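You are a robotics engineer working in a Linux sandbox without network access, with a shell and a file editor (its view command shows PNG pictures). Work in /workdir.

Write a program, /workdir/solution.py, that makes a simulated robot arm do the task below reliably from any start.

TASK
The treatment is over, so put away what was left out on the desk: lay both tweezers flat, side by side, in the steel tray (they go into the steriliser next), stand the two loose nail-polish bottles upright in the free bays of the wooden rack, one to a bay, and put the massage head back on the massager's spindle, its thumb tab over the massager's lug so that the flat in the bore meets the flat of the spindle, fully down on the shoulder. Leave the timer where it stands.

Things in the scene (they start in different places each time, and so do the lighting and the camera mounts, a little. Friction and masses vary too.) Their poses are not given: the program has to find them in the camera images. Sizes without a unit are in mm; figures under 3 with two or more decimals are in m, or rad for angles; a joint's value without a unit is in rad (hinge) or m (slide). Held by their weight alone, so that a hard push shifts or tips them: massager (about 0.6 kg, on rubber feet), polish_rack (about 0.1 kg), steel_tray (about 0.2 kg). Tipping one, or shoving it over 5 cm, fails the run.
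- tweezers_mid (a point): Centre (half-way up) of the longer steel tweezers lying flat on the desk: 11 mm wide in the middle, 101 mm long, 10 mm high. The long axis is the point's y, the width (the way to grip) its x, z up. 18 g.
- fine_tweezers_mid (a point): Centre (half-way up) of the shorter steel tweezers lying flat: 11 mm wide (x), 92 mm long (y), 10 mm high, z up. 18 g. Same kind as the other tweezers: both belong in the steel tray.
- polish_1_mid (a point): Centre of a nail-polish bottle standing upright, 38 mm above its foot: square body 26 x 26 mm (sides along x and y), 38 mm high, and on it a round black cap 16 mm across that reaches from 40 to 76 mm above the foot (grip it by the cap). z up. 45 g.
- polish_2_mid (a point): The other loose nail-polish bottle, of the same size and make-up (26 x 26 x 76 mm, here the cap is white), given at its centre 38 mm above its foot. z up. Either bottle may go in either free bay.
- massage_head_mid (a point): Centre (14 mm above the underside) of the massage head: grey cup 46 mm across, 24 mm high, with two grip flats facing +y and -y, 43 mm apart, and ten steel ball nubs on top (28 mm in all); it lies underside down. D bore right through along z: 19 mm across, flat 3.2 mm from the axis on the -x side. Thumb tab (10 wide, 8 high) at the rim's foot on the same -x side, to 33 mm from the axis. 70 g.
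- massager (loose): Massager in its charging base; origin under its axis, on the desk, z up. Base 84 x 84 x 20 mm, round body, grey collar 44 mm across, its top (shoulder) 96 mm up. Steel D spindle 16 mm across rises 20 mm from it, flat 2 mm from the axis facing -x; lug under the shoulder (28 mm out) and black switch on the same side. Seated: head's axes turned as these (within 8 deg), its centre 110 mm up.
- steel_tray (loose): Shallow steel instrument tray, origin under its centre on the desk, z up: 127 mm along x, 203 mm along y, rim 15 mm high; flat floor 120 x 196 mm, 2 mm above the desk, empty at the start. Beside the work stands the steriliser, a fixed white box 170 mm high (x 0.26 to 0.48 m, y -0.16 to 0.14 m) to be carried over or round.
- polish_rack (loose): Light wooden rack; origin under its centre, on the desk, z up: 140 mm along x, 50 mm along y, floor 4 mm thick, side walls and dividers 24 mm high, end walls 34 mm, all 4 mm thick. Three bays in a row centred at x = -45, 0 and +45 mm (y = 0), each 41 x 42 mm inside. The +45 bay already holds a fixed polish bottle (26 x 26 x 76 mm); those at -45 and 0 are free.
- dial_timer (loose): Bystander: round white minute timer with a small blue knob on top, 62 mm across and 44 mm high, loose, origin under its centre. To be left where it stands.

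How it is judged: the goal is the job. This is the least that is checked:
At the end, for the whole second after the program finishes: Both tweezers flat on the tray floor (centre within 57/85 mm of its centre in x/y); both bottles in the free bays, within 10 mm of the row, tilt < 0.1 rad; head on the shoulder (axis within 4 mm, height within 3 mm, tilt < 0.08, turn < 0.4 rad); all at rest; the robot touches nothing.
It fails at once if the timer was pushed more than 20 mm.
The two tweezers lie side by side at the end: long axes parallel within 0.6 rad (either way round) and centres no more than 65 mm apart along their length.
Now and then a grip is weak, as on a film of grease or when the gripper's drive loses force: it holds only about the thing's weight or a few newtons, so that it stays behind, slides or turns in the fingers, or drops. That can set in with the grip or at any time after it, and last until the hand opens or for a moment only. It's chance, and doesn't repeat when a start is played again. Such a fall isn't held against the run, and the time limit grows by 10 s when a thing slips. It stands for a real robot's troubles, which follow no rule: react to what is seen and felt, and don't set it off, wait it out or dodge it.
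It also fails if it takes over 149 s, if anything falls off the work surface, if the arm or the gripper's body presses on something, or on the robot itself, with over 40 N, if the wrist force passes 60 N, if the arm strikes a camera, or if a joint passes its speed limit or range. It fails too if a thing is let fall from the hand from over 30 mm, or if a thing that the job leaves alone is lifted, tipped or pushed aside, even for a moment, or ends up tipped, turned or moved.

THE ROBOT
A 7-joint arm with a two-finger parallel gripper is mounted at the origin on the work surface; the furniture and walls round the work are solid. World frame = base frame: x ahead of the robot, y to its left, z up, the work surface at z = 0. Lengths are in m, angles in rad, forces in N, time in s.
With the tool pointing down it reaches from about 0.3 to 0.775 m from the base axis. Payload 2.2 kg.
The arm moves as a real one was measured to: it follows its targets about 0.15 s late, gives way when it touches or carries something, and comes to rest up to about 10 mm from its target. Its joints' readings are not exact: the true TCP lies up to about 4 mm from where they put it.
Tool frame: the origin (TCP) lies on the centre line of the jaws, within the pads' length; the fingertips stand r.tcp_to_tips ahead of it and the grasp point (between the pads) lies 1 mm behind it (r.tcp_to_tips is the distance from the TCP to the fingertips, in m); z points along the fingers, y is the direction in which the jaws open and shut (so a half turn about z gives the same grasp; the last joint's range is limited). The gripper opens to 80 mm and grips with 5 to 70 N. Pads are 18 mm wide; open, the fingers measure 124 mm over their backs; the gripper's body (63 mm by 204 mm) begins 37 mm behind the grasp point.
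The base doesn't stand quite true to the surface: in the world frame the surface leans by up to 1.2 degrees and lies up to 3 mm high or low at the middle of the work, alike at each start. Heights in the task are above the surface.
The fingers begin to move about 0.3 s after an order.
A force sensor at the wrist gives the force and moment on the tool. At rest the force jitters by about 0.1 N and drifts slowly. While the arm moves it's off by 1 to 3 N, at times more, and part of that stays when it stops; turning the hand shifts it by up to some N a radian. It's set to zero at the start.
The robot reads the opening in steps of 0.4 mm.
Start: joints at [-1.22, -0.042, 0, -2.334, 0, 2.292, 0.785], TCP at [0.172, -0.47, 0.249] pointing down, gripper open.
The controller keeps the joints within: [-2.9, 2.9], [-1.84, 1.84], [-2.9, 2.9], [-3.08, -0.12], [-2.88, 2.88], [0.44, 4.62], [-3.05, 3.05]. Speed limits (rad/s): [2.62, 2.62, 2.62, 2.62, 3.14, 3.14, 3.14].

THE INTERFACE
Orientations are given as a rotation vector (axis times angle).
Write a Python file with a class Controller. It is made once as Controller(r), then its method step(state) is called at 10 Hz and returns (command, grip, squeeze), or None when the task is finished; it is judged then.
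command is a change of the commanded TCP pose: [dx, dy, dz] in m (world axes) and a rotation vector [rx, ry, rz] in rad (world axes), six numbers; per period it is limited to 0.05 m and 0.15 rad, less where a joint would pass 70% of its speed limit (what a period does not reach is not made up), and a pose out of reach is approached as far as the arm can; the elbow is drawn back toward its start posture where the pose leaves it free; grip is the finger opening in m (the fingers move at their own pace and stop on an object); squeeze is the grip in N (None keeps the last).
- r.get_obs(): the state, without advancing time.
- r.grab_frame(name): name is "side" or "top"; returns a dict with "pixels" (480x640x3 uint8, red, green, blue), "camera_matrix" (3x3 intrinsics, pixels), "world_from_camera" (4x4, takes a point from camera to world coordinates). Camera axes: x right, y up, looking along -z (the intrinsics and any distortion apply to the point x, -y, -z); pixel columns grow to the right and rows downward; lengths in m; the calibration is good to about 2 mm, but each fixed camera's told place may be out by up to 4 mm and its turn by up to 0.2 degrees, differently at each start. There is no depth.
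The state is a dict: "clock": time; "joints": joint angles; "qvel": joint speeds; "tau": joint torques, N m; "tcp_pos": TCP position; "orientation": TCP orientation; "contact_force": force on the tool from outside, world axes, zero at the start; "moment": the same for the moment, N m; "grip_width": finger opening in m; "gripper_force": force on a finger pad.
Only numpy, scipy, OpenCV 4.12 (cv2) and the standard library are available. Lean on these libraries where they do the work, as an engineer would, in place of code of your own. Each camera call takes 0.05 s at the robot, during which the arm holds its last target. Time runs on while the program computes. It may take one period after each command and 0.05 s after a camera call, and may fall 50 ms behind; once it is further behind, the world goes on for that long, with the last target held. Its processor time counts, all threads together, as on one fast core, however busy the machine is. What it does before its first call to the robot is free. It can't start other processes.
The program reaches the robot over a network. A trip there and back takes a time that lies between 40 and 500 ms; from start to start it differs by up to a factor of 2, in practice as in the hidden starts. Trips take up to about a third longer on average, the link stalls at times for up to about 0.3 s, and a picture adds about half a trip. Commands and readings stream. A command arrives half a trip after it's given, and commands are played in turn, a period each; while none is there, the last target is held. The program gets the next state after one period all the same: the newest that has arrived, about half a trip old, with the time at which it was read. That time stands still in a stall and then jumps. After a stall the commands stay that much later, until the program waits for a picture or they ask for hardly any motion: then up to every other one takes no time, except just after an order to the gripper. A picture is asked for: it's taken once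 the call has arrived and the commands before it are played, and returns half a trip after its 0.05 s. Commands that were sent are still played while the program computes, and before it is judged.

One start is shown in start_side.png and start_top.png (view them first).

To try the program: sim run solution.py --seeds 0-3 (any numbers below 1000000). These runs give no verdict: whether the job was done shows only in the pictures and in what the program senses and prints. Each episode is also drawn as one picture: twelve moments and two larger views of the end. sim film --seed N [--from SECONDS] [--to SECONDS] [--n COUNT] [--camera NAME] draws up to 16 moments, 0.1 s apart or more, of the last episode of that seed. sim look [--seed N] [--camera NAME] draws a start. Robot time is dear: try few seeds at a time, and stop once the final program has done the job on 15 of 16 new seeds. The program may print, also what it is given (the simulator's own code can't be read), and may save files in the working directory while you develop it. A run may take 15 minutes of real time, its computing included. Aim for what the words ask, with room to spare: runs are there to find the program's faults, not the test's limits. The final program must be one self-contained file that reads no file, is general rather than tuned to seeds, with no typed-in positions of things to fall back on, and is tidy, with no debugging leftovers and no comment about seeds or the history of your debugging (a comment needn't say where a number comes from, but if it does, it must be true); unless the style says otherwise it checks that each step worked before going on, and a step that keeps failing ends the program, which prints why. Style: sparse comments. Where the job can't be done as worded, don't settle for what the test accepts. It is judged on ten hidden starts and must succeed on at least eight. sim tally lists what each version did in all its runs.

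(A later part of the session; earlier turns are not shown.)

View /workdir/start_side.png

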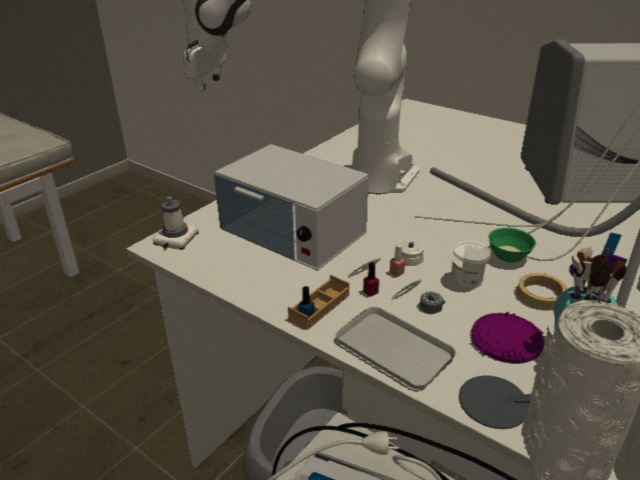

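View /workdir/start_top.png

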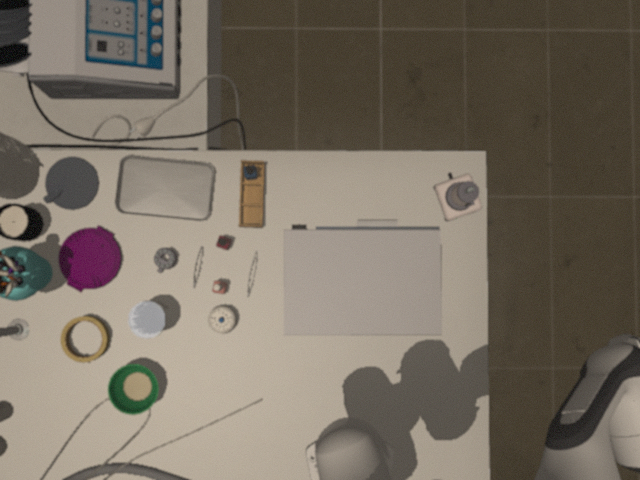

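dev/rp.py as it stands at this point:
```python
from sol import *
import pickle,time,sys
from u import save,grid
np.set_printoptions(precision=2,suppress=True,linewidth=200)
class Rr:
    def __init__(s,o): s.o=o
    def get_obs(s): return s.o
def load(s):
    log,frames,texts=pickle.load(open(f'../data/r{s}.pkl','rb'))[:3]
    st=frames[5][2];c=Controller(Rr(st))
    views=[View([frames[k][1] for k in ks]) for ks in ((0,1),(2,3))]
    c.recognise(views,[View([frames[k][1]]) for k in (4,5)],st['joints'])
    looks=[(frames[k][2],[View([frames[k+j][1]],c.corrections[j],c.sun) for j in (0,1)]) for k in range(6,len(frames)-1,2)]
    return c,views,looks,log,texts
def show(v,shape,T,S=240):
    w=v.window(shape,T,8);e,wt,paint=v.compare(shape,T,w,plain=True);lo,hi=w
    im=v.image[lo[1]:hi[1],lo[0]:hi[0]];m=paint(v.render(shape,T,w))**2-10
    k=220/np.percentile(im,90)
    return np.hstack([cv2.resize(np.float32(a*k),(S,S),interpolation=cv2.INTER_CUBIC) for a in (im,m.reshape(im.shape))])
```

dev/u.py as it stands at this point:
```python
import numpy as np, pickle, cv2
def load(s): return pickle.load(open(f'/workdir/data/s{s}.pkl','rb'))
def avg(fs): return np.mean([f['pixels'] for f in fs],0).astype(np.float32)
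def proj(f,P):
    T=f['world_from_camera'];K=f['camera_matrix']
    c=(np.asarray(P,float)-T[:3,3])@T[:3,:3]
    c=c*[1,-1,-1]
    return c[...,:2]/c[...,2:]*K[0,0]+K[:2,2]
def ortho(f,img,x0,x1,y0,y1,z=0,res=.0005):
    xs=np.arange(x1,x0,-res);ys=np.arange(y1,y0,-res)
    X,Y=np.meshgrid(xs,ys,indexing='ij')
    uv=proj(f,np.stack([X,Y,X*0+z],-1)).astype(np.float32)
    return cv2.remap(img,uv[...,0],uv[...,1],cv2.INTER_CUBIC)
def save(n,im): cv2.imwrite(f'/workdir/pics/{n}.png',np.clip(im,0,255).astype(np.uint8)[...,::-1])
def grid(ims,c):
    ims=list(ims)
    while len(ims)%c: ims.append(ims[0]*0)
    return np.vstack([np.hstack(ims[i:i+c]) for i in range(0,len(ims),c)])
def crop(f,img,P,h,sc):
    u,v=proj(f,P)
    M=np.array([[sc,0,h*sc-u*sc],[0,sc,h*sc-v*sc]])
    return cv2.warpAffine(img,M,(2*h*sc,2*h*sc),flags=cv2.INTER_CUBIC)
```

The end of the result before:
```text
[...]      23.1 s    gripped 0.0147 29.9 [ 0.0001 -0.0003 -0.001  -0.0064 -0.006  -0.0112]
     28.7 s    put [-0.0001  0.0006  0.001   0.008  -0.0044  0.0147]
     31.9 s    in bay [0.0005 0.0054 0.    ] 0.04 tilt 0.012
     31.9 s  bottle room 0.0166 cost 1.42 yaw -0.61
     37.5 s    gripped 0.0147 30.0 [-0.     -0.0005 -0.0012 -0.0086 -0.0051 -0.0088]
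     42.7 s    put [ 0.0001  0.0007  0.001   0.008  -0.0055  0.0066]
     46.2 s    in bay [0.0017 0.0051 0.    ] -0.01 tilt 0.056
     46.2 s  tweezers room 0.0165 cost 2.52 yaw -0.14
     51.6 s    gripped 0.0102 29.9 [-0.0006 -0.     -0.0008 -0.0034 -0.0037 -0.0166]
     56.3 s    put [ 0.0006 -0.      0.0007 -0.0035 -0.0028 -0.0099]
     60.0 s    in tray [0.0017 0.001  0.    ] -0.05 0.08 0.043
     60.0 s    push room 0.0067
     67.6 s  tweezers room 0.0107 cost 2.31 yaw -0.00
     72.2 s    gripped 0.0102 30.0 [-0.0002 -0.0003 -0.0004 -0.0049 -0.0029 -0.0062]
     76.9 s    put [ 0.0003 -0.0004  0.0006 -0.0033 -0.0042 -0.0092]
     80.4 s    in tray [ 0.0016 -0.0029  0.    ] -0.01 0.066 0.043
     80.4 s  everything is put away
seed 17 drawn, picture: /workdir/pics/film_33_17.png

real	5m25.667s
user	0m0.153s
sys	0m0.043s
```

```bash
cd /workdir/dev; cat > t7.py <<'E'
from rp import *
ims=[]
def crop(v,P,h=30,sc=8,marks=()):
    u,w=v.project(P);M=np.array([[sc,0,h*sc-u*sc],[0,sc,h*sc-w*sc]])
    im=cv2.warpAffine(v.image*1.4,M,(2*h*sc,2*h*sc),flags=cv2.INTER_CUBIC)
    for m in marks:
        cv2.circle(im,tuple(int(c) for c in M@np.r_[v.project(m),1]),2,(0,255,0),-1)
    return im
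if __name__=='__main__':
  for s,k in ((5,1),(17,2)):
    c,views,looks,log,texts=load(s);Rk=c.rack.pose
    print([difference(C,np.eye(4))*1e3 for C in c.corrections])
    m=apply(Rk,np.array([[x,y,z] for x in (-70,70) for y in (-25,25) for z in (0,34)]+[[x,0,80] for x in (-45,0,45)])*MM)
    for v in views+looks[k][1]: ims.append(crop(v,apply(Rk,[0,0,.03]),40,6,m))
    for v in looks[k][1]: print(difference(fit([v],RACK,Rk),Rk)*1e3)
  c,views,looks,log,texts=load(1);st,vs=looks[0];T=kinematics(st['joints'])[0];M=c.massager.pose
  m=[*apply(T,[[x,y,.007] for x in (-.009,.009) for y in (-.0215,.0215)]),*apply(M,[[0,0,.116],[0,0,.096],[0,0,.144]])]
  ims+=[crop(views[1],T[:3,3],marks=m),crop(vs[1],T[:3,3],marks=m),crop(views[0],T[:3,3],marks=m),crop(vs[0],T[:3,3],60,4,marks=m)]
  cap=apply(kinematics([*st['joints'][:6],0])[0],WRIST_CAP);print(find_wrist_cap(vs[0],cap)-vs[0].project(cap),st['joints'])
  print(difference(T,M@SEAT)*1e3, difference(fit([vs[1]],HEAD,raised(M,.116)),M)*1e3)
  save('b',grid(ims,4))
E
OMP_NUM_THREADS=1 python3 t7.py
```

View /workdir/pics/b.png

```text
[array([0.04, 0.99, 0.66, 1.53, 0.3 , 0.72]), array([-0.16, -0.06, -0.86,  0.05, -0.2 , -0.69])]
[ 0.11 -0.23  0.    0.    0.    0.54]
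[0.55 0.13 0.   0.   0.   3.46]
[array([-0.16,  2.23, -0.42,  3.05, -0.94,  0.24]), array([ 0.02, -1.26,  0.28, -1.66,  0.01, -0.07])]
[ 0.88 -0.1   0.    0.    0.   -7.  ]
[ 0.02 -0.39  0.    0.    0.   -0.2 ]
[-1.15 -0.03] [-0.32  0.41 -0.1  -2.06  0.06  2.47  0.4 ]
[   -0.74    -2.3     33.33 -3133.58   213.75   -14.37] [  4.85   3.76 116.     0.     0.   337.37]
```

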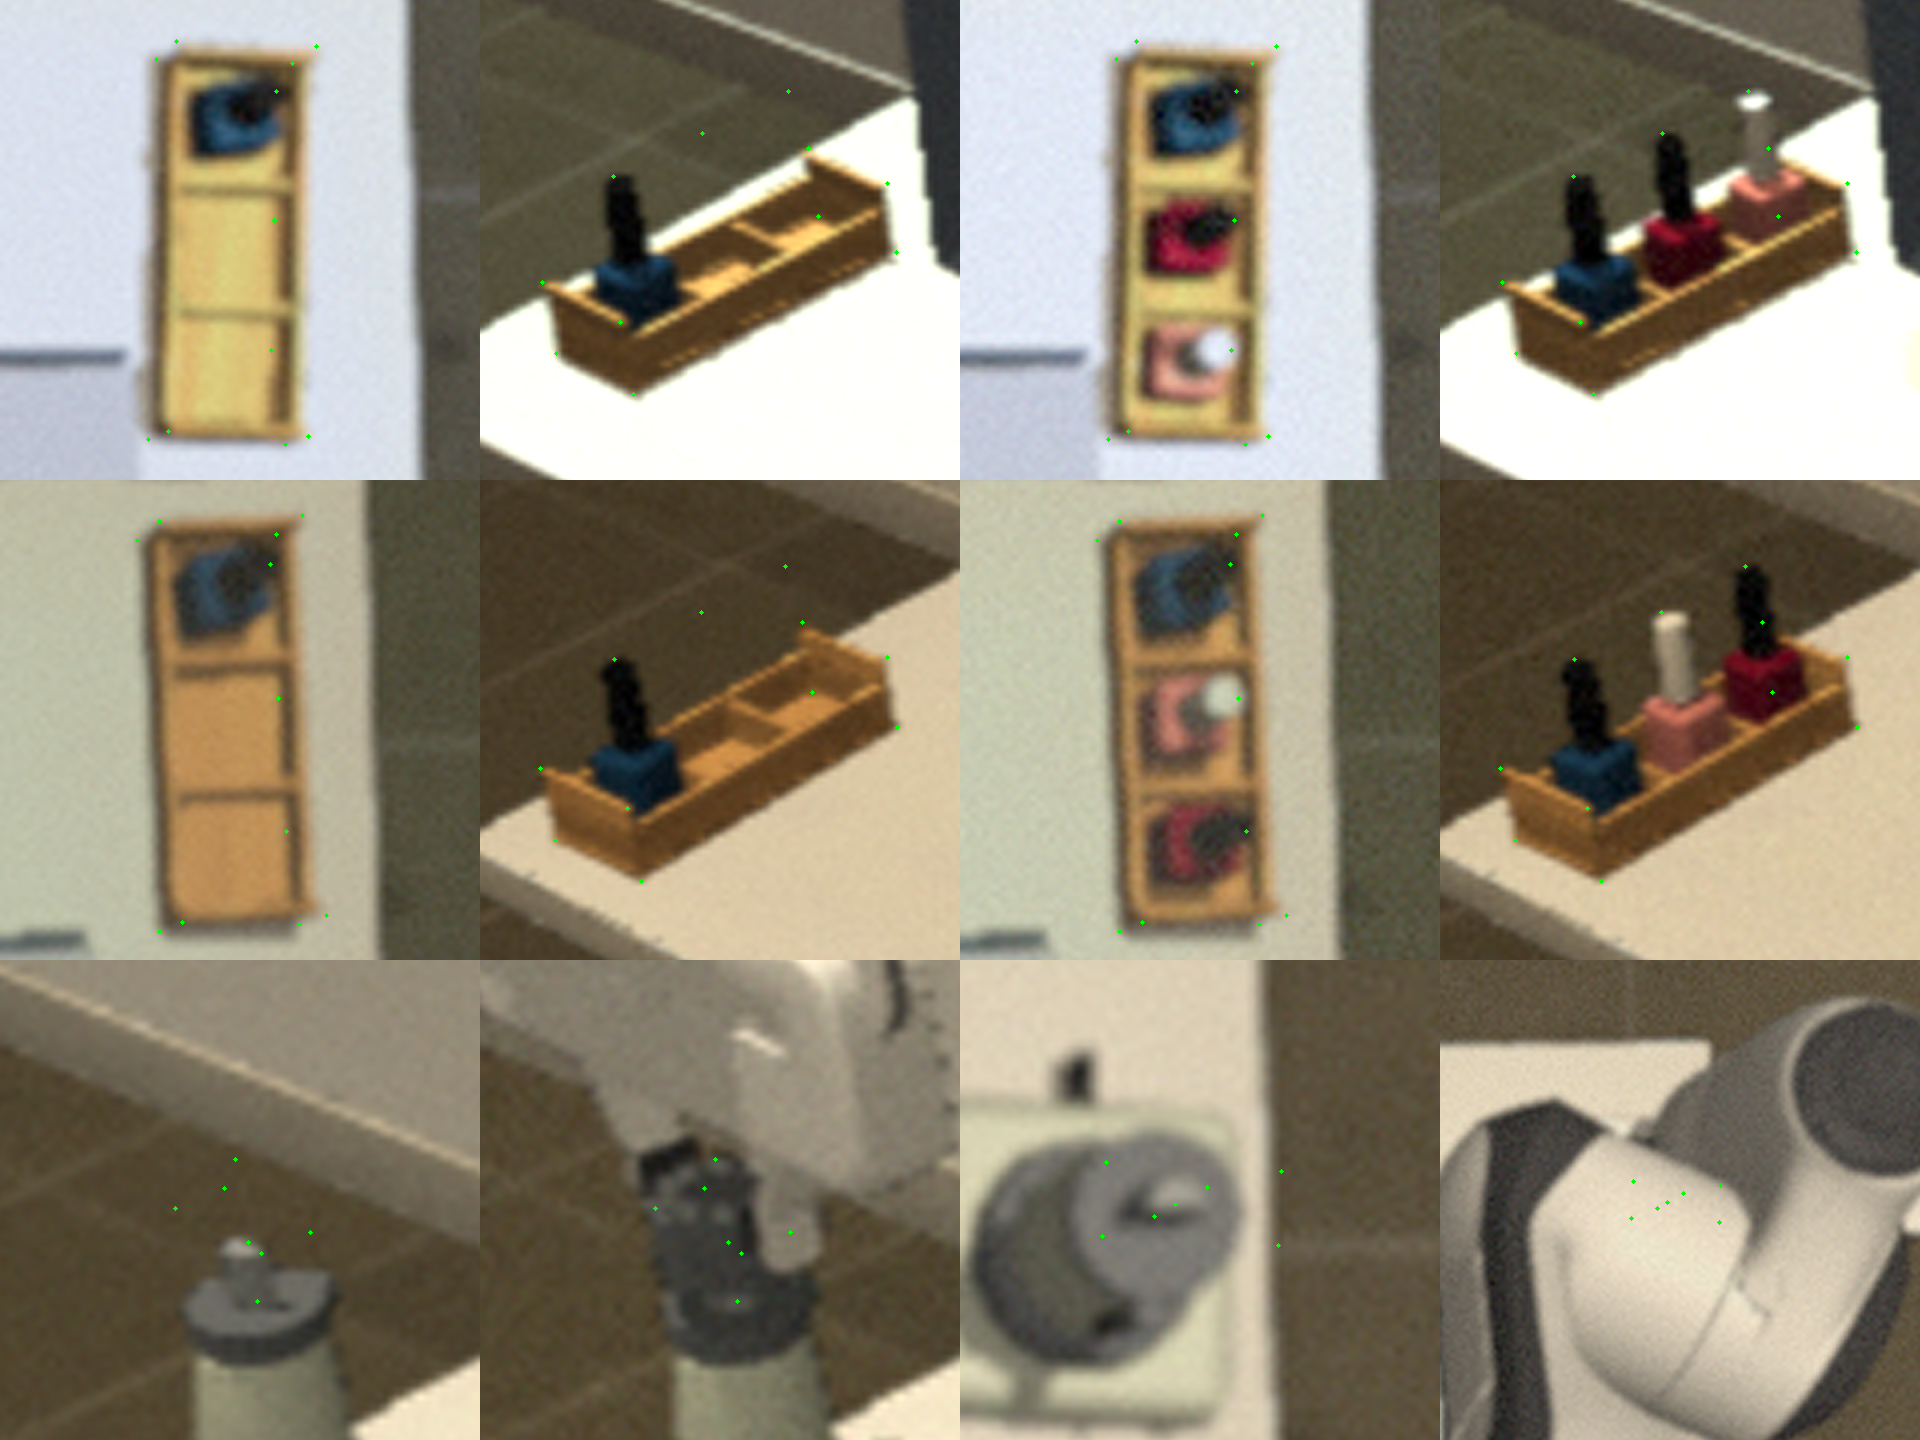

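```bash
cd /workdir/dev; cat > exp3_body.py <<'E'

import pickle
class Controller:
    def __init__(s, r):
        s.r=r; s.arm=Arm(r.get_obs()); s.log=[]; s.pics=[]; s.gen=s.run()
    def step(s,st):
        a=s.arm;a.read(st);s.log.append(st)
        try: T=next(s.gen)
        except StopIteration:
            pickle.dump((s.log,s.pics),open('/workdir/data/exp3.pkl','wb')); return None
        return a.command(T)
    def pic(s,tag): s.pics.append((tag,s.r.grab_frame('top'),s.r.grab_frame('side'),s.r.get_obs()))
    def run(s):
        a=s.arm;s.pic('');s.pic('')
        yield from a.move(LOOKOUT);yield from a.wait(.4);s.pic('look')
        for x,y,z,yaw in ((.56,-.24,.15,.9),(.58,.16,.15,.7),(.41,.33,.12,.5)):
            if y>.3: yield from a.move(hand(.5,.3,.2,yaw))
            elif y<0: yield from a.move(hand(.56,-.1,.24,yaw))
            else: yield from a.move(hand(.58,-.2,.24,yaw),hand(.58,.1,.24,yaw))
            for d in ((0,.06,.07),(0,-.06,.07),(.06,0,.07),(-.06,0,.07)):
                yield from a.move(hand(x+d[0],y+d[1],z+d[2],yaw),hand(x,y,z+d[2],yaw),hand(x,y,z+.02,yaw))
                yield from a.lower(z);yield from a.wait(.2);s.pic(str(d))
            yield from a.move(hand(x,y,z-.03,yaw),hand(x,y,z,yaw),overlap=0);yield from a.wait(.5);s.pic('up')
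            yield from a.move(hand(x,y,.24,yaw))
        yield from a.move(LOOKOUT);yield from a.wait(.4);s.pic('look')
E
cat sol.py exp3_body.py > exp3.py; cd ..; sim run dev/exp3.py --seeds 0; cd dev; cat > t8.py <<'E'
from rp import *
log,pics=pickle.load(open('../data/exp3.pkl','rb'))
c=Controller(Rr(pics[2][3]))
c.recognise([View([p[k] for p in pics[:2]]) for k in (1,2)],[View([pics[2][k]]) for k in (1,2)],pics[2][3]['joints'])
for tag,ft,fs,st in pics[2:]:
    top,side=View([ft],c.corrections[0]),View([fs],c.corrections[1]);q=st['joints'];T=kinematics(q)[0];cap=apply(kinematics([*q[:6],0])[0],WRIST_CAP)
    a=(find_wrist_cap(top,cap)-top.project(cap))*(top.T[2,3]-cap[2])/.639;b=(find_pads(side,T)-side.project(T[:3,3]))*np.linalg.norm(T[:3,3]-side.T[:3,3])/.582
    print(f'{tag:18s}',T[:3,3].round(3),'cap xy',-a[::-1],'pads right,up',b*[1,-1],q,st['tau'])
E
OMP_NUM_THREADS=1 python3 t8.py
```

```text
seed 0: ran (60.07 s, 0.07 s of it while the program computed)
  peaks (forces smoothed over 0.04 s; joint_speed as a share of its limit): {'wrist_N': 4.17, 'joint_speed': 0.37}
seed 0 drawn, picture: /workdir/pics/film_34_0.png
1 run
look               [ 0.43 -0.    0.22] cap xy [ 0.1  -0.02] pads right,up [-0.07  0.35] [-0.26 -0.19  0.27 -2.58  0.07  2.39 -0.02] [  1.14 -19.2   -1.85  21.01  -0.47   3.27  -0.13]
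(0, 0.06, 0.07)    [ 0.56 -0.24  0.15] cap xy [0.2  0.78] pads right,up [ 0.7  -2.27] [-0.4   0.41 -0.   -2.   -0.01  2.4  -0.51] [  1.19 -38.83   1.48  20.63   1.23   3.33  -0.1 ]
(0, -0.06, 0.07)   [ 0.56 -0.24  0.15] cap xy [0.17 1.41] pads right,up [ 0.77 -2.58] [-0.39  0.41 -0.01 -2.   -0.    2.4  -0.5 ] [ -0.61 -38.9   -0.22  20.44  -0.41   3.33  -0.05]
(0.06, 0, 0.07)    [ 0.56 -0.24  0.15] cap xy [0.16 0.9 ] pads right,up [ 0.57 -1.54] [-0.4   0.41 -0.   -1.99 -0.    2.4  -0.52] [  1.19 -38.91   1.24  20.29   0.33   3.33   0.01]
(-0.06, 0, 0.07)   [ 0.56 -0.24  0.15] cap xy [0.03 1.25] pads right,up [ 0.67 -2.7 ] [-0.4   0.41 -0.01 -2.   -0.    2.4  -0.5 ] [ -0.25 -38.92  -0.19  20.32  -0.5    3.33   0.01]
up                 [ 0.56 -0.24  0.15] cap xy [0.49 1.21] pads right,up [ 0.49 -2.47] [-0.4   0.41 -0.01 -1.98 -0.01  2.38 -0.5 ] [  0.39 -39.8    0.37  20.02  -0.5    1.89  -0.25]
(0, 0.06, 0.07)    [0.58 0.16 0.15] cap xy [-0.2   0.14] pads right,up [0.33 6.8 ] [ 0.22  0.4   0.06 -2.02 -0.06  2.41  0.4 ] [  1.44 -38.36   0.75  20.6    1.36   3.39   0.27]
(0, -0.06, 0.07)   [0.58 0.16 0.15] cap xy [-0.07 -0.25] pads right,up [ 0.44 -0.18] [ 0.25  0.4   0.02 -2.02 -0.02  2.41  0.37] [  1.42 -38.44   0.32  20.24  -0.47   3.39   0.18]
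(0.06, 0, 0.07)    [0.58 0.16 0.15] cap xy [-0.21  0.08] pads right,up [0.12 8.1 ] [ 0.26  0.4   0.01 -2.02 -0.02  2.41  0.37] [  0.7  -38.43   0.2   20.32   0.55   3.38   0.37]
(-0.06, 0, 0.07)   [0.58 0.16 0.15] cap xy [-0.09 -0.27] pads right,up [0.32 0.08] [ 0.27  0.4  -0.   -2.02 -0.01  2.41  0.36] [  1.22 -38.45   1.67  20.24   1.24   3.38  -0.15]
up                 [0.58 0.16 0.15] cap xy [-0.15  0.17] pads right,up [0.16 2.6 ] [ 0.27  0.4   0.   -2.01 -0.01  2.39  0.36] [  1.23 -39.36   1.69  19.99   1.36   1.94   0.  ]
(0, 0.06, 0.07)    [0.41 0.33 0.12] cap xy [ 0.84 -0.59] pads right,up [-0.06  0.08] [ 0.63  0.28  0.04 -2.31 -0.03  2.58  0.99] [  1.41 -32.95   0.32  18.85   0.07   3.46   0.34]
(0, -0.06, 0.07)   [0.41 0.33 0.12] cap xy [ 0.64 -0.47] pads right,up [-0.11 -0.02] [ 0.65  0.29  0.03 -2.3  -0.02  2.58  0.98] [  1.42 -33.07   0.18  18.22  -0.58   3.45   0.22]
(0.06, 0, 0.07)    [0.41 0.33 0.12] cap xy [ 0.48 -0.18] pads right,up [-0.09  0.04] [ 0.67  0.29  0.01 -2.3  -0.02  2.58  0.98] [  0.69 -33.04   0.09  18.56   0.15   3.45   0.33]
(-0.06, 0, 0.07)   [0.41 0.33 0.12] cap xy [ 0.63 -0.34] pads right,up [-0.31 -0.29] [ 0.68  0.29 -0.   -2.3  -0.01  2.58  0.97] [  1.25 -33.1    1.59  18.18   1.25   3.45  -0.  ]
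up                 [0.41 0.33 0.12] cap xy [ 0.53 -0.2 ] pads right,up [-0.43 -0.46] [ 0.68  0.28  0.   -2.3  -0.01  2.57  0.97] [  1.19 -34.29   1.53  18.13   1.26   2.18   0.18]
look               [0.43 0.   0.22] cap xy [ 0.05 -0.03] pads right,up [0.08 0.04] [ 0.29 -0.2  -0.29 -2.59 -0.08  2.39  0.11] [ -0.64 -19.3    2.27  20.47   0.14   3.37  -0.37]
```

```bash
cd /workdir/dev; cat > gb1.py <<'E'
from rp import *
import os
def pairs_of(c,views):
    out=[]
    for th,z in [(c.rack,.02),(c.massager,.07)]+[(t,.018 if t.kind=='head' else .03) for t in c.loose[:3]]:
        sh=SHAPES[th.kind];seen=fit(views[:1],sh,th.pose,(0,1)),fit(views[1:],sh,th.pose,(1,2))
        out.append((z,th.pose[:2,3].copy(),*[v.project(apply(S,[0,0,z])) for v,S in zip(views,seen)]))
    return out
def mark(top,side,st,pads):
    q=st['joints'];T=kinematics(q)[0];cap=apply(kinematics([*q[:6],0])[0],WRIST_CAP)
    return q,find_wrist_cap(top,cap),find_pads(side,T) if pads else None
def raw(views,c): return [(v.K,v.T@inv(C)) for v,C in zip(views,c.corrections)]
D=[]
for name in ['e2_2','e2_3','e2_5','e2_6','e2_9','exp3']:
    d=pickle.load(open(f'../data/{name}.pkl','rb'));pics=d[1];k=2 if name=='exp3' else 3
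    c=Controller(Rr(pics[k][3]));views=[View([p[j] for p in pics[:2]]) for j in (1,2)]
    c.recognise(views,[View([pics[k][j]]) for j in (1,2)],pics[k][3]['joints'])
    use=range(2,len(pics)) if name!='exp3' else (2,3,5,9,11,13,15,18)
    marks=[mark(View([pics[i][1]],c.corrections[0]),View([pics[i][2]],c.corrections[1]),pics[i][3],True) for i in use]
    D.append(dict(name=name,cams=raw(views,c),marks=marks,pairs=pairs_of(c,views),touch=[(h,st['joints']) for _,h,st in d[2]] if name!='exp3' else [],moved=[],tw=[]))
for s in map(int,sys.argv[1:]):
    c,views,looks,log,texts=load(s);fr=pickle.load(open(f'../data/r{s}.pkl','rb'))[1]
    marks=[mark(View([fr[4][1]],c.corrections[0]),View([fr[5][1]],c.corrections[1]),fr[5][2],True)]
    pairs=pairs_of(c,views);moved=[];tw=[];at=lambda t:[l[0] for l in log if l[0]['clock']>=t][0]
    for t,tx in texts:
        if 'room' in tx and 'push' not in tx: kind=tx.split()[0]
        if 'gripped' in tx: qp=at(t)['joints'];weak=False
        if '**' in tx and float(tx.split()[3])<20: weak=True
        if '  put' in tx and not weak:
            qr=at(t)['joints'];vs=[l for l in looks if l[0]['clock']>t][0][1];P=kinematics(qr)[0]
            if kind=='bottle':
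                j=3+np.argmin([np.linalg.norm(p[1]-kinematics(qp)[0][:2,3]) for p in pairs[3:]])
                T=fit(vs[:1],RACKED_BOTTLE,pose(P[0,3],P[1,3]+.002,.004,yaw_of(c.rack.pose)));U=fit(vs[1:],RACKED_BOTTLE,T,(1,2))
                moved.append((j,qp,qr,vs[0].project(apply(T,[0,0,.04])),vs[1].project(apply(U,[0,0,.04]))))
            if kind=='tweezers':
                T=fit(vs[:1],TWEEZERS,pose(*P[:2,3],.002,yaw_of(P)+np.pi/2));tw.append((qr,vs[0].project(apply(T,[0,0,.005]))))
    D.append(dict(name=s,cams=raw(views,c),marks=marks,pairs=pairs,touch=[],moved=moved,tw=tw))
pickle.dump(D,open('gb.pkl','wb'))
E
OMP_NUM_THREADS=1 python3 gb1.py 0 2 5 16 17
cat > gb2.py <<'E'
from rp import *
from scipy.sparse import lil_matrix
D=pickle.load(open('gb.pkl','rb'));NS=21
def kin(q): return kinematics(q)[0]
def rres(g,y,d,verbose=False):
    dq=g[:7]*1e-3;cap=WRIST_CAP+g[7:10]*1e-3;pad=g[10]*1e-3;pl=g[11:14]*1e-3;fs=1+g[14:16]*1e-3;k1=g[16:18]*1e-2
    Dk=pose(z=pl[0],pitch=-pl[1],roll=pl[2])
    def pr(i,P):
        K,T=d['cams'][i];T=T@shifted(np.eye(4),y[6*i:6*i+6]*([.002]*3+[.0018]*3))
        n=(project(K,T,P)-K[:2,2])/K[0,0];return K[:2,2]+K[0,0]*fs[i]*n*(1+k1[i]*(n@n))
    e=[];o=[];m=[];t=[];w=[]
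    for q,c,p in d['marks']:
        e.append(np.r_[pr(0,apply(kin([*(q+dq)[:6],0]),cap))-c,pr(1,apply(kin(q+dq),[0,0,pad]))-p])
    XY=[xy+y[12+2*j:14+2*j]*1e-3 for j,(_,xy,_,_) in enumerate(d['pairs'])]
    for xy,(h,_,a,b) in zip(XY,d['pairs']):
        P=apply(Dk,[*xy,h]);o.append(np.r_[pr(0,P)-a,pr(1,P)-b])
    for j,qp,qr,a,b in d['moved']:
        h=apply(inv(kin(qp+dq))@Dk,[*XY[j],.04]);h[1]=0;P=apply(inv(Dk)@kin(qr+dq),h);P[2]=.044;P=apply(Dk,P);m.append(np.r_[pr(0,P)-a,pr(1,P)-b])
    for h,q in d['touch']: t.append(apply(inv(Dk),kin(q+dq)[:3,3])[2]-.008-h)
    for q,a in d['tw']: w.append((pr(0,apply(kin(q+dq),[0,0,.0045]))-a)[1])
    if verbose: print(d['name'],y[:12],'\nmarks\n',np.array(e),'\npairs',np.ravel(o),'\nmoved',np.array(m),'t',np.array(t)*1e3,'tw',np.array(w))
    return np.r_[y[:12],(np.reshape(e,(-1,4))/[.15,.15,.15,.6]).ravel(),np.ravel(o)/.25,(np.reshape(m,(-1,4))/[.3,.3,.3,.6]).ravel(),np.array(t)/.0002,np.array(w)/.3]
def solve(prior):
    prior=np.array(prior,float)
    f=lambda x:np.concatenate([x[:18]]+[rres(x[:18]*prior,x[18+22*k:40+22*k],d) for k,d in enumerate(D)])
    n=18+22*len(D);lens=[len(rres(np.zeros(18),np.zeros(22),d)) for d in D];S=lil_matrix((18+sum(lens),n));S[:,:18]=1;r=18
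    for k,l in enumerate(lens): S[r:r+l,18+22*k:40+22*k]=1;r+=l
    from scipy.optimize._numdiff import approx_derivative,group_columns
    G=group_columns(S)
    s=least_squares(f,np.zeros(n),jac=lambda x:approx_derivative(f,x,abs_step=1e-4,method='2-point',sparsity=(S.tocsr(),G)).toarray(),loss='soft_l1',max_nfev=15)
    g=s.x[:18]*prior;sd=np.sqrt(np.diag(np.linalg.inv(s.jac.T@s.jac)))[:18]*prior
    print('cost',round(s.cost,1),'dq',g[:7],'cap',g[7:10],'pad',g[10],'plane',g[11:14],'f',g[14:16],'k1',g[16:18]);print('   sd',sd);return g,s
if __name__=='__main__':
  z=1e-4
  for J,F,K in ((z,z,z),(4,z,z),(z,6,z),(z,6,4),(4,6,z),(4,6,4)):
    g,s=solve([J]*7+[3,3,10,2,5,8,8,F,F,K,K])
  for k,d in enumerate(D): rres(g,s.x[18+22*k:40+22*k],d,True)
E
time OMP_NUM_THREADS=1 python3 gb2.py
```

```text
cost 120.5 dq [ 0.  0.  0. -0.  0. -0.  0.] cap [-0.32  0.16 -0.23] pad -0.1581295150348427 plane [ 0.13 -0.3   0.25] f [-0. -0.] k1 [-0. -0.]
   sd [0.   0.   0.   0.   0.   0.   0.   0.28 0.28 1.03 0.38 0.22 0.46 0.25 0.   0.   0.   0.  ]
cost 94.9 dq [-6.6   2.94  7.28  0.2  -2.14 -1.62  0.02] cap [-1.21 -0.24 -1.66] pad -0.1541428790892111 plane [-0.54 -2.   -0.41] f [-0. -0.] k1 [-0. -0.]
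   sd [1.73 1.2  1.62 1.44 3.34 3.05 4.   0.68 0.61 1.23 0.4  0.45 1.33 0.41 0.   0.   0.   0.  ]
cost 112.6 dq [ 0.  0.  0. -0.  0. -0. -0.] cap [-0.45  0.12 -1.62] pad -0.5084325090226817 plane [ 0.12 -0.26  0.22] f [-2.48 -1.7 ] k1 [ 0. -0.]
   sd [0.   0.   0.   0.   0.   0.   0.   0.29 0.27 1.12 0.4  0.22 0.45 0.25 0.95 0.73 0.   0.  ]
cost 110.0 dq [ 0.  0.  0. -0.  0. -0. -0.] cap [-0.43  0.16 -1.39] pad -0.4073619063067656 plane [ 0.11 -0.24  0.24] f [-2.68  0.  ] k1 [ 0.44 -3.52]
   sd [0.   0.   0.   0.   0.   0.   0.   0.29 0.28 1.15 0.4  0.22 0.45 0.25 1.05 1.17 0.69 1.83]
cost 79.0 dq [-4.99  5.42  6.63  1.62 -0.68 -1.12  0.06] cap [-2.46 -1.37 -5.98] pad -1.318915424442032 plane [ 0.08 -4.7  -1.01] f [-2.21 -2.04] k1 [-0. -0.]
   sd [1.58 1.24 1.46 1.5  3.1  3.05 4.   0.64 0.6  1.35 0.46 0.53 1.33 0.43 1.58 1.49 0.   0.  ]
cost 82.6 dq [-6.32  4.29  7.8   2.66 -0.39 -2.84  0.07] cap [-2.34 -1.34 -6.45] pad -1.1693026863520615 plane [ 0.32 -3.53 -0.54] f [-2.97 -2.49] k1 [-1.23 -1.02]
   sd [1.76 1.26 1.69 1.7  3.14 3.75 4.   0.69 0.67 1.51 0.5  0.54 1.35 0.43 1.74 2.02 0.83 1.97]
e2_2 [ 0.18 -0.81 -0.33 -0.36 -0.23  0.39  0.07  1.94  0.34  1.88 -0.41 -1.24] 
marks
 [[ 0.06  0.04  0.05 -0.37]
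 [-0.02 -0.04 -0.05  0.02]
 [-0.24  0.12 -0.01 -1.06]
 [ 0.14 -0.14  0.03  0.3 ]] 
pairs [-0.3   0.09 -0.34 -0.07 -0.02 -0.04  0.03 -0.05  0.17 -0.14  0.2  -0.05 -0.06  0.09 -0.14  0.08  0.09  0.02  0.04  0.12] 
moved [] t [-0.02  0.05 -0.04] tw []
e2_3 [-0.25 -0.08 -0.5   0.16  1.14 -0.89 -0.69  0.1  -0.22 -0.31  0.21  1.68] 
marks
 [[-0.08  0.06  0.15  0.07]
 [ 0.17 -0.01 -0.16  0.02]
 [-0.22 -0.04 -0.01 -0.08]
 [ 0.06  0.01  0.   -0.6 ]] 
pairs [ 0.01  0.06 -0.04  0.09 -0.01  0.07 -0.05  0.1   0.09 -0.05  0.07  0.01 -0.1   0.01 -0.1  -0.06  0.05 -0.11  0.09 -0.09] 
moved [] t [ 0.01 -0.   -0.04] tw []
e2_5 [ 0.17  0.13  1.75  0.51  0.06  0.91  0.41 -0.27  0.12  0.15 -0.03 -0.35] 
marks
 [[ 0.11 -0.01 -0.02 -0.33]
 [-0.06 -0.01  0.06  0.43]
 [-0.12  0.01  0.05  0.38]
 [ 0.13  0.01 -0.04  0.15]] 
pairs [-0.08  0.01 -0.06 -0.08 -0.02  0.09 -0.07  0.11  0.04  0.01  0.02  0.06 -0.06 -0.05 -0.04 -0.11  0.   -0.08  0.03 -0.1 ] 
moved [] t [ 0.01  0.07 -0.  ] tw []
e2_6 [-0.05 -0.16 -0.6   0.31  0.67 -1.18 -0.69  0.82 -0.29  0.64  1.05  0.19] 
marks
 [[-0.03  0.08  0.03 -0.16]
 [ 0.07 -0.06 -0.08  0.19]
 [-0.16  0.01  0.07 -0.99]
 [ 0.08 -0.06 -0.04  0.25]] 
pairs [ 0.02 -0.02  0.04  0.05 -0.04 -0.   -0.03 -0.02  0.01 -0.04  0.02 -0.04  0.04  0.1  -0.04  0.2  -0.04 -0.07 -0.01 -0.14] 
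moved [] t [ 0.02 -0.01  0.01] tw []
e2_9 [ 0.76 -1.67  0.38 -0.69  0.06  0.94  0.48  0.77  0.47  1.1  -0.37 -1.58] 
marks
 [[-0.04  0.05 -0.08 -0.27]
 [ 0.18 -0.01  0.08  0.31]
 [-0.29  0.    0.02 -0.48]
 [ 0.06 -0.04 -0.01 -0.39]] 
pairs [-0.01 -0.09  0.07 -0.12 -0.03 -0.04 -0.   -0.07  0.07  0.    0.03  0.05 -0.06  0.13 -0.14  0.13  0.04  0.03 -0.    0.1 ] 
moved [] t [-0.    0.07 -0.05] tw []
exp3 [-0.38 -0.56  0.21 -0.63 -0.48  0.23 -1.06  0.3  -0.54  0.76  0.55 -0.93] 
marks
 [[-0.09 -0.06 -0.04  0.31]
 [ 0.02  0.11  0.03 -0.46]
 [ 0.1   0.09  0.09 -0.15]
 [ 0.05 -0.16  0.01  0.11]
 [-0.01 -0.16  0.08  0.25]
 [-0.02  0.51 -0.   -0.01]
 [ 0.24  0.29  0.   -0.02]
 [-0.07 -0.06 -0.3  -0.02]] 
pairs [-0.29  0.01 -0.2  -0.18 -0.03 -0.02 -0.01 -0.06  0.09 -0.07  0.1   0.   -0.    0.15 -0.09  0.33  0.07 -0.1   0.11 -0.05] 
moved [] t [] tw []
0 [-0.02 -0.86 -0.09 -0.1   0.03 -0.01 -1.14  0.46 -0.09  0.46  0.49 -1.2 ] 
marks
 [[ 0.    0.03 -0.03  0.2 ]] 
pairs [-0.25  0.03 -0.2  -0.14  0.01 -0.06  0.07 -0.01  0.08 -0.05  0.09  0.   -0.13 -0.03 -0.03  0.43  0.02 -0.18  0.11  0.02] 
moved [[ 0.28  0.17  0.07 -1.25]
 [ 0.04  0.07 -0.1  -0.56]] t [] tw [-0.02  0.08]
2 [-0.38 -0.94 -0.98 -0.01 -0.6  -0.01 -0.    1.81 -0.12  1.85 -0.35 -1.54] 
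marks
 [[-0.03  0.03  0.03 -0.01]] 
pairs [-0.25  0.11 -0.31 -0.04  0.01 -0.07  0.07 -0.05  0.14 -0.12  0.18 -0.05 -0.16 -0.02 -0.14  0.14  0.05  0.    0.04  0.14] 
moved [[ 0.63 -0.05 -0.11 -1.12]
 [ 0.09 -0.1   0.1  -0.8 ]] t [] tw [0.01 0.2 ]
5 [-0.62  0.71  1.57 -0.03 -0.66  0.73  0.26 -0.15  0.04  0.13 -0.15 -0.52] 
marks
 [[-0.04 -0.03  0.05  0.73]] 
pairs [-0.06  0.03 -0.06 -0.02 -0.02  0.1  -0.09  0.13  0.02  0.03 -0.02  0.07 -0.05  0.04 -0.04 -0.11 -0.08  0.03  0.07 -0.08] 
moved [[-0.1   0.04 -0.03 -0.22]
 [-0.31 -0.19  0.14 -0.29]] t [] tw [-0.05]
16 [-0.22  0.95 -0.38  0.52  1.2  -0.57  0.73  0.24  0.24  0.12 -0.48  0.13] 
marks
 [[ 0.02 -0.01 -0.    0.28]] 
pairs [-0.04  0.03 -0.06  0.   -0.06  0.03 -0.06 -0.02 -0.03  0.03 -0.07  0.03 -0.2  -0.14 -0.05  0.2   0.1  -0.14  0.15 -0.1 ] 
moved [[ 0.24  0.56  0.01 -1.03]
 [-0.07 -0.    0.21 -0.28]] t [] tw [ 0.04 -0.04]
17 [-0.88  1.5   0.28  0.55 -1.66  0.07  0.23 -0.83  0.28 -0.73 -0.04 -0.22] 
marks
 [[-0.05 -0.02  0.03  0.46]] 
pairs [-0.05  0.04 -0.06  0.03 -0.03  0.01 -0.02 -0.01 -0.07 -0.05 -0.04 -0.12  0.08 -0.06  0.1  -0.04  0.    0.17 -0.05  0.33] 
moved [[-0.26 -0.04  0.08 -0.17]
 [-0.48 -0.13  0.06 -0.25]] t [] tw [0.01 0.  ]

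real	0m49.073s
user	0m49.003s
sys	0m0.044s
```

```bash
cd /workdir/dev; sed -i "s/loss='soft_l1',max_nfev=15/max_nfev=12/; s/^  for J,F,K in .*/  for J,F,K in ((5,z,z),(5,5,z)):/; s/^  for k,d in enumerate(D): rres/  for k,d in enumerate(D[6:],6): rres/" gb2.py; OMP_NUM_THREADS=1 python3 gb2.py | grep -v '^pairs\|^marks'; cat > t9.py <<'E'
from rp import *
from u import ortho
out=[]
for s in (17,0):
    c,views,looks,log,texts=load(s);top,side=views
    xs=np.arange(.72,.12,-.0007);ys=np.arange(.8,.15,-.0007);X,Y=np.meshgrid(xs,ys,indexing='ij');uv=top.project(np.stack([X,Y,X*0],-1)).astype(np.float32)
    im=cv2.remap(top.image*1.3,uv[...,0],uv[...,1],cv2.INTER_CUBIC)
    for v in np.arange(.15,.81,.05):
        j=int((.8-v)/.0007);im[::6,j:j+1]=255,0,0;cv2.putText(im,'%.2f'%v,(j,12),0,.4,(255,255,0));i=int((.72-v)/.0007)
        if i>=0: im[i:i+1,::6]=255,0,0;cv2.putText(im,'%.2f'%v,(0,i),0,.4,(255,0,0))
    out.append(im)
    best=[]
    for h in (55,60,65,70,75,80):
      for r in (31,34,37):
        J=Shape((disc(r-3),0,h-8,0,0),(disc(r),h-8,h,1,1),shadow=True);T=fit(views,J,pose(.29,.415),(0,1),10);best.append((J,T,h,r))
    m=misfits(views,[b[:2] for b in best]);print([(best[k][2:],best[k][1][:2,3]*1e3) for k in np.argsort(m)[:3]])
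save('b',np.hstack(out))
E
OMP_NUM_THREADS=1 python3 t9.py
```

View /workdir/pics/b.png

```text
cost 98.7 dq [-5.47  6.39  7.1   1.9  -1.91 -4.02  0.11] cap [-2.95 -1.7  -4.77] pad -0.8890947610213815 plane [-0.1  -5.64 -1.21] f [-0. -0.] k1 [-0. -0.]
   sd [1.1  0.98 1.06 1.33 3.1  2.84 5.   0.57 0.54 0.99 0.34 0.41 1.1  0.35 0.   0.   0.   0.  ]
cost 97.2 dq [-5.25  5.86  6.94  2.31 -0.63 -2.35  0.08] cap [-2.65 -1.59 -5.85] pad -1.2394033701798008 plane [ 0.26 -5.22 -1.02] f [-2.26 -1.94] k1 [-0. -0.]
   sd [1.11 1.03 1.06 1.35 3.19 3.03 5.   0.6  0.55 1.17 0.4  0.46 1.13 0.37 1.32 1.27 0.   0.  ]
0 [-0.2  -0.83  0.01 -0.37 -0.14  0.03 -1.01  0.31  0.02  0.36  0.5  -1.25] 
 [[-0.02  0.02 -0.04  0.18]] 
moved [[ 0.31  0.16  0.05 -1.18]
 [ 0.06  0.05 -0.11 -0.52]] t [] tw [-0.02  0.08]
2 [-0.59 -0.88 -0.95 -0.28 -0.83 -0.07  0.    1.67 -0.2   1.76 -0.43 -1.46] 
 [[-0.05  0.04  0.05 -0.05]] 
moved [[ 0.52 -0.14 -0.08 -0.96]
 [ 0.08 -0.1   0.1  -0.74]] t [] tw [0.02 0.21]
5 [-0.36  0.58  0.85 -0.06 -0.39  0.87  0.26 -0.36 -0.18  0.03 -0.24 -0.41] 
 [[-0.03 -0.03  0.06  0.58]] 
moved [[ 0.23  0.01 -0.12 -0.3 ]
 [ 0.06 -0.17  0.04 -0.42]] t [] tw [-0.02]
16 [-0.38  0.95 -0.27  0.3   1.04 -0.53  0.72  0.09  0.37  0.03 -0.59  0.13] 
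 [[ 0.02 -0.03 -0.01  0.25]] 
moved [[ 0.22  0.47 -0.01 -0.9 ]
 [-0.02 -0.02  0.17 -0.24]] t [] tw [ 0.03 -0.04]
17 [-0.44  1.28 -0.23  0.64 -1.14  0.36  0.23 -1.05  0.3  -0.88 -0.18 -0.08] 
 [[-0.05 -0.03 -0.01  0.28]] 
moved [[ 0.19 -0.04 -0.03 -0.29]
 [-0.05 -0.02  0.01 -0.42]] t [] tw [0.04 0.04]
[((80, 37), array([288.48, 412.12])), ((75, 37), array([287.92, 411.75])), ((70, 37), array([287.77, 411.63]))]
[((80, 37), array([283.85, 413.28])), ((75, 37), array([283.73, 412.31])), ((75, 34), array([287.16, 413.45]))]
```

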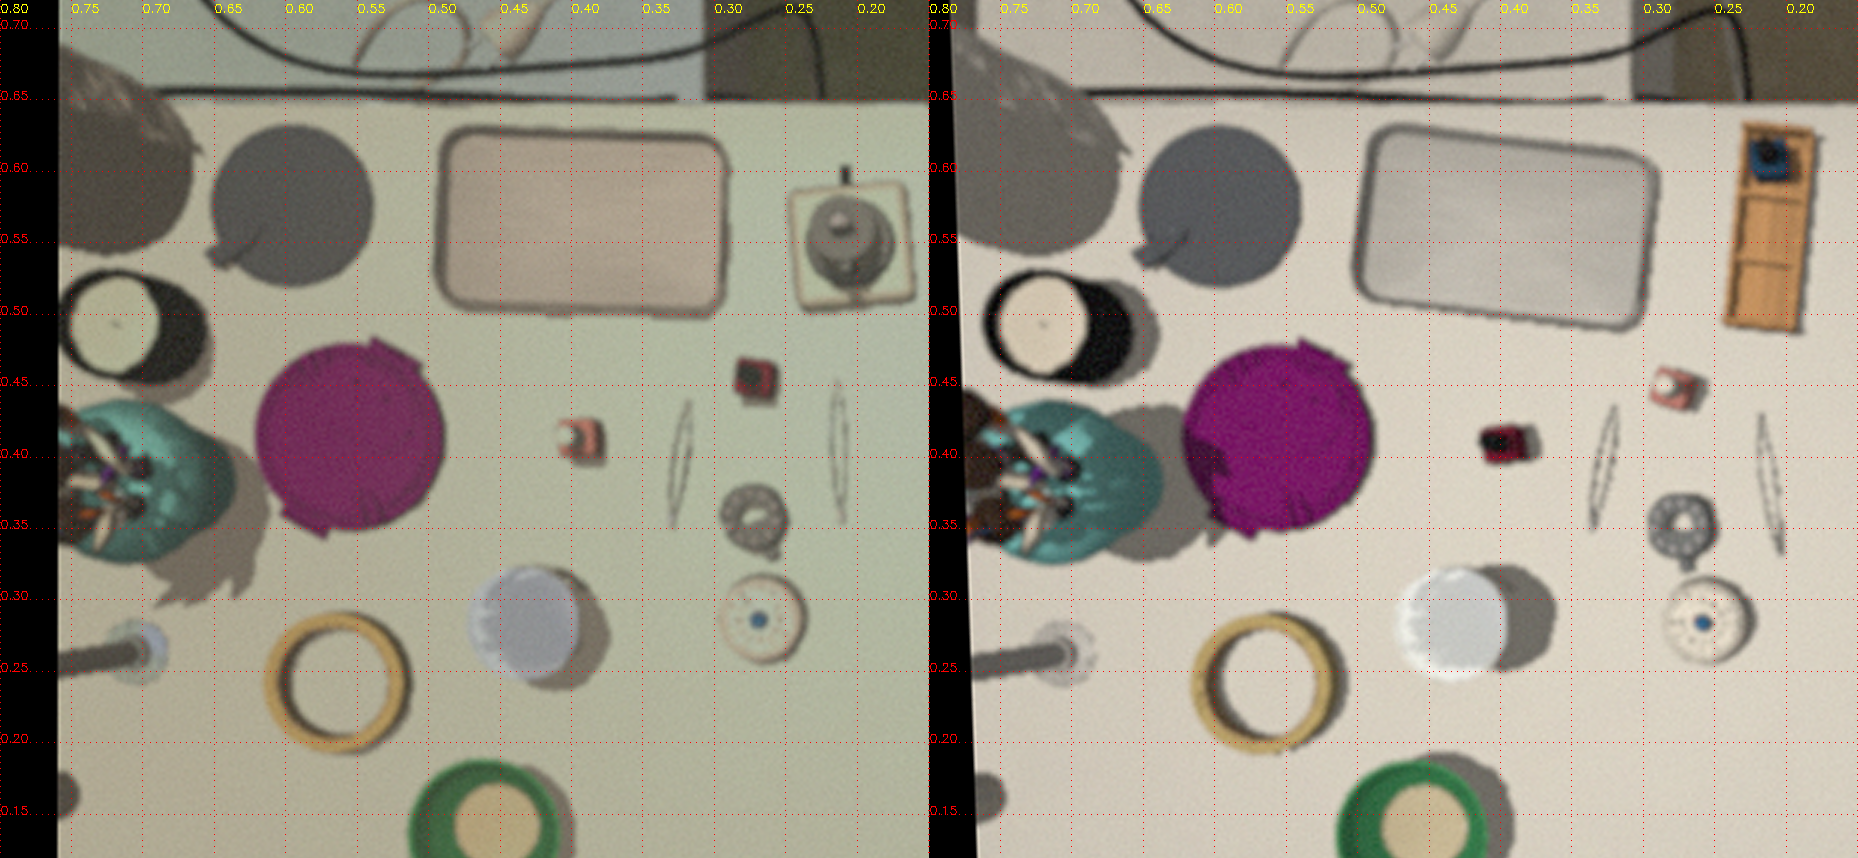

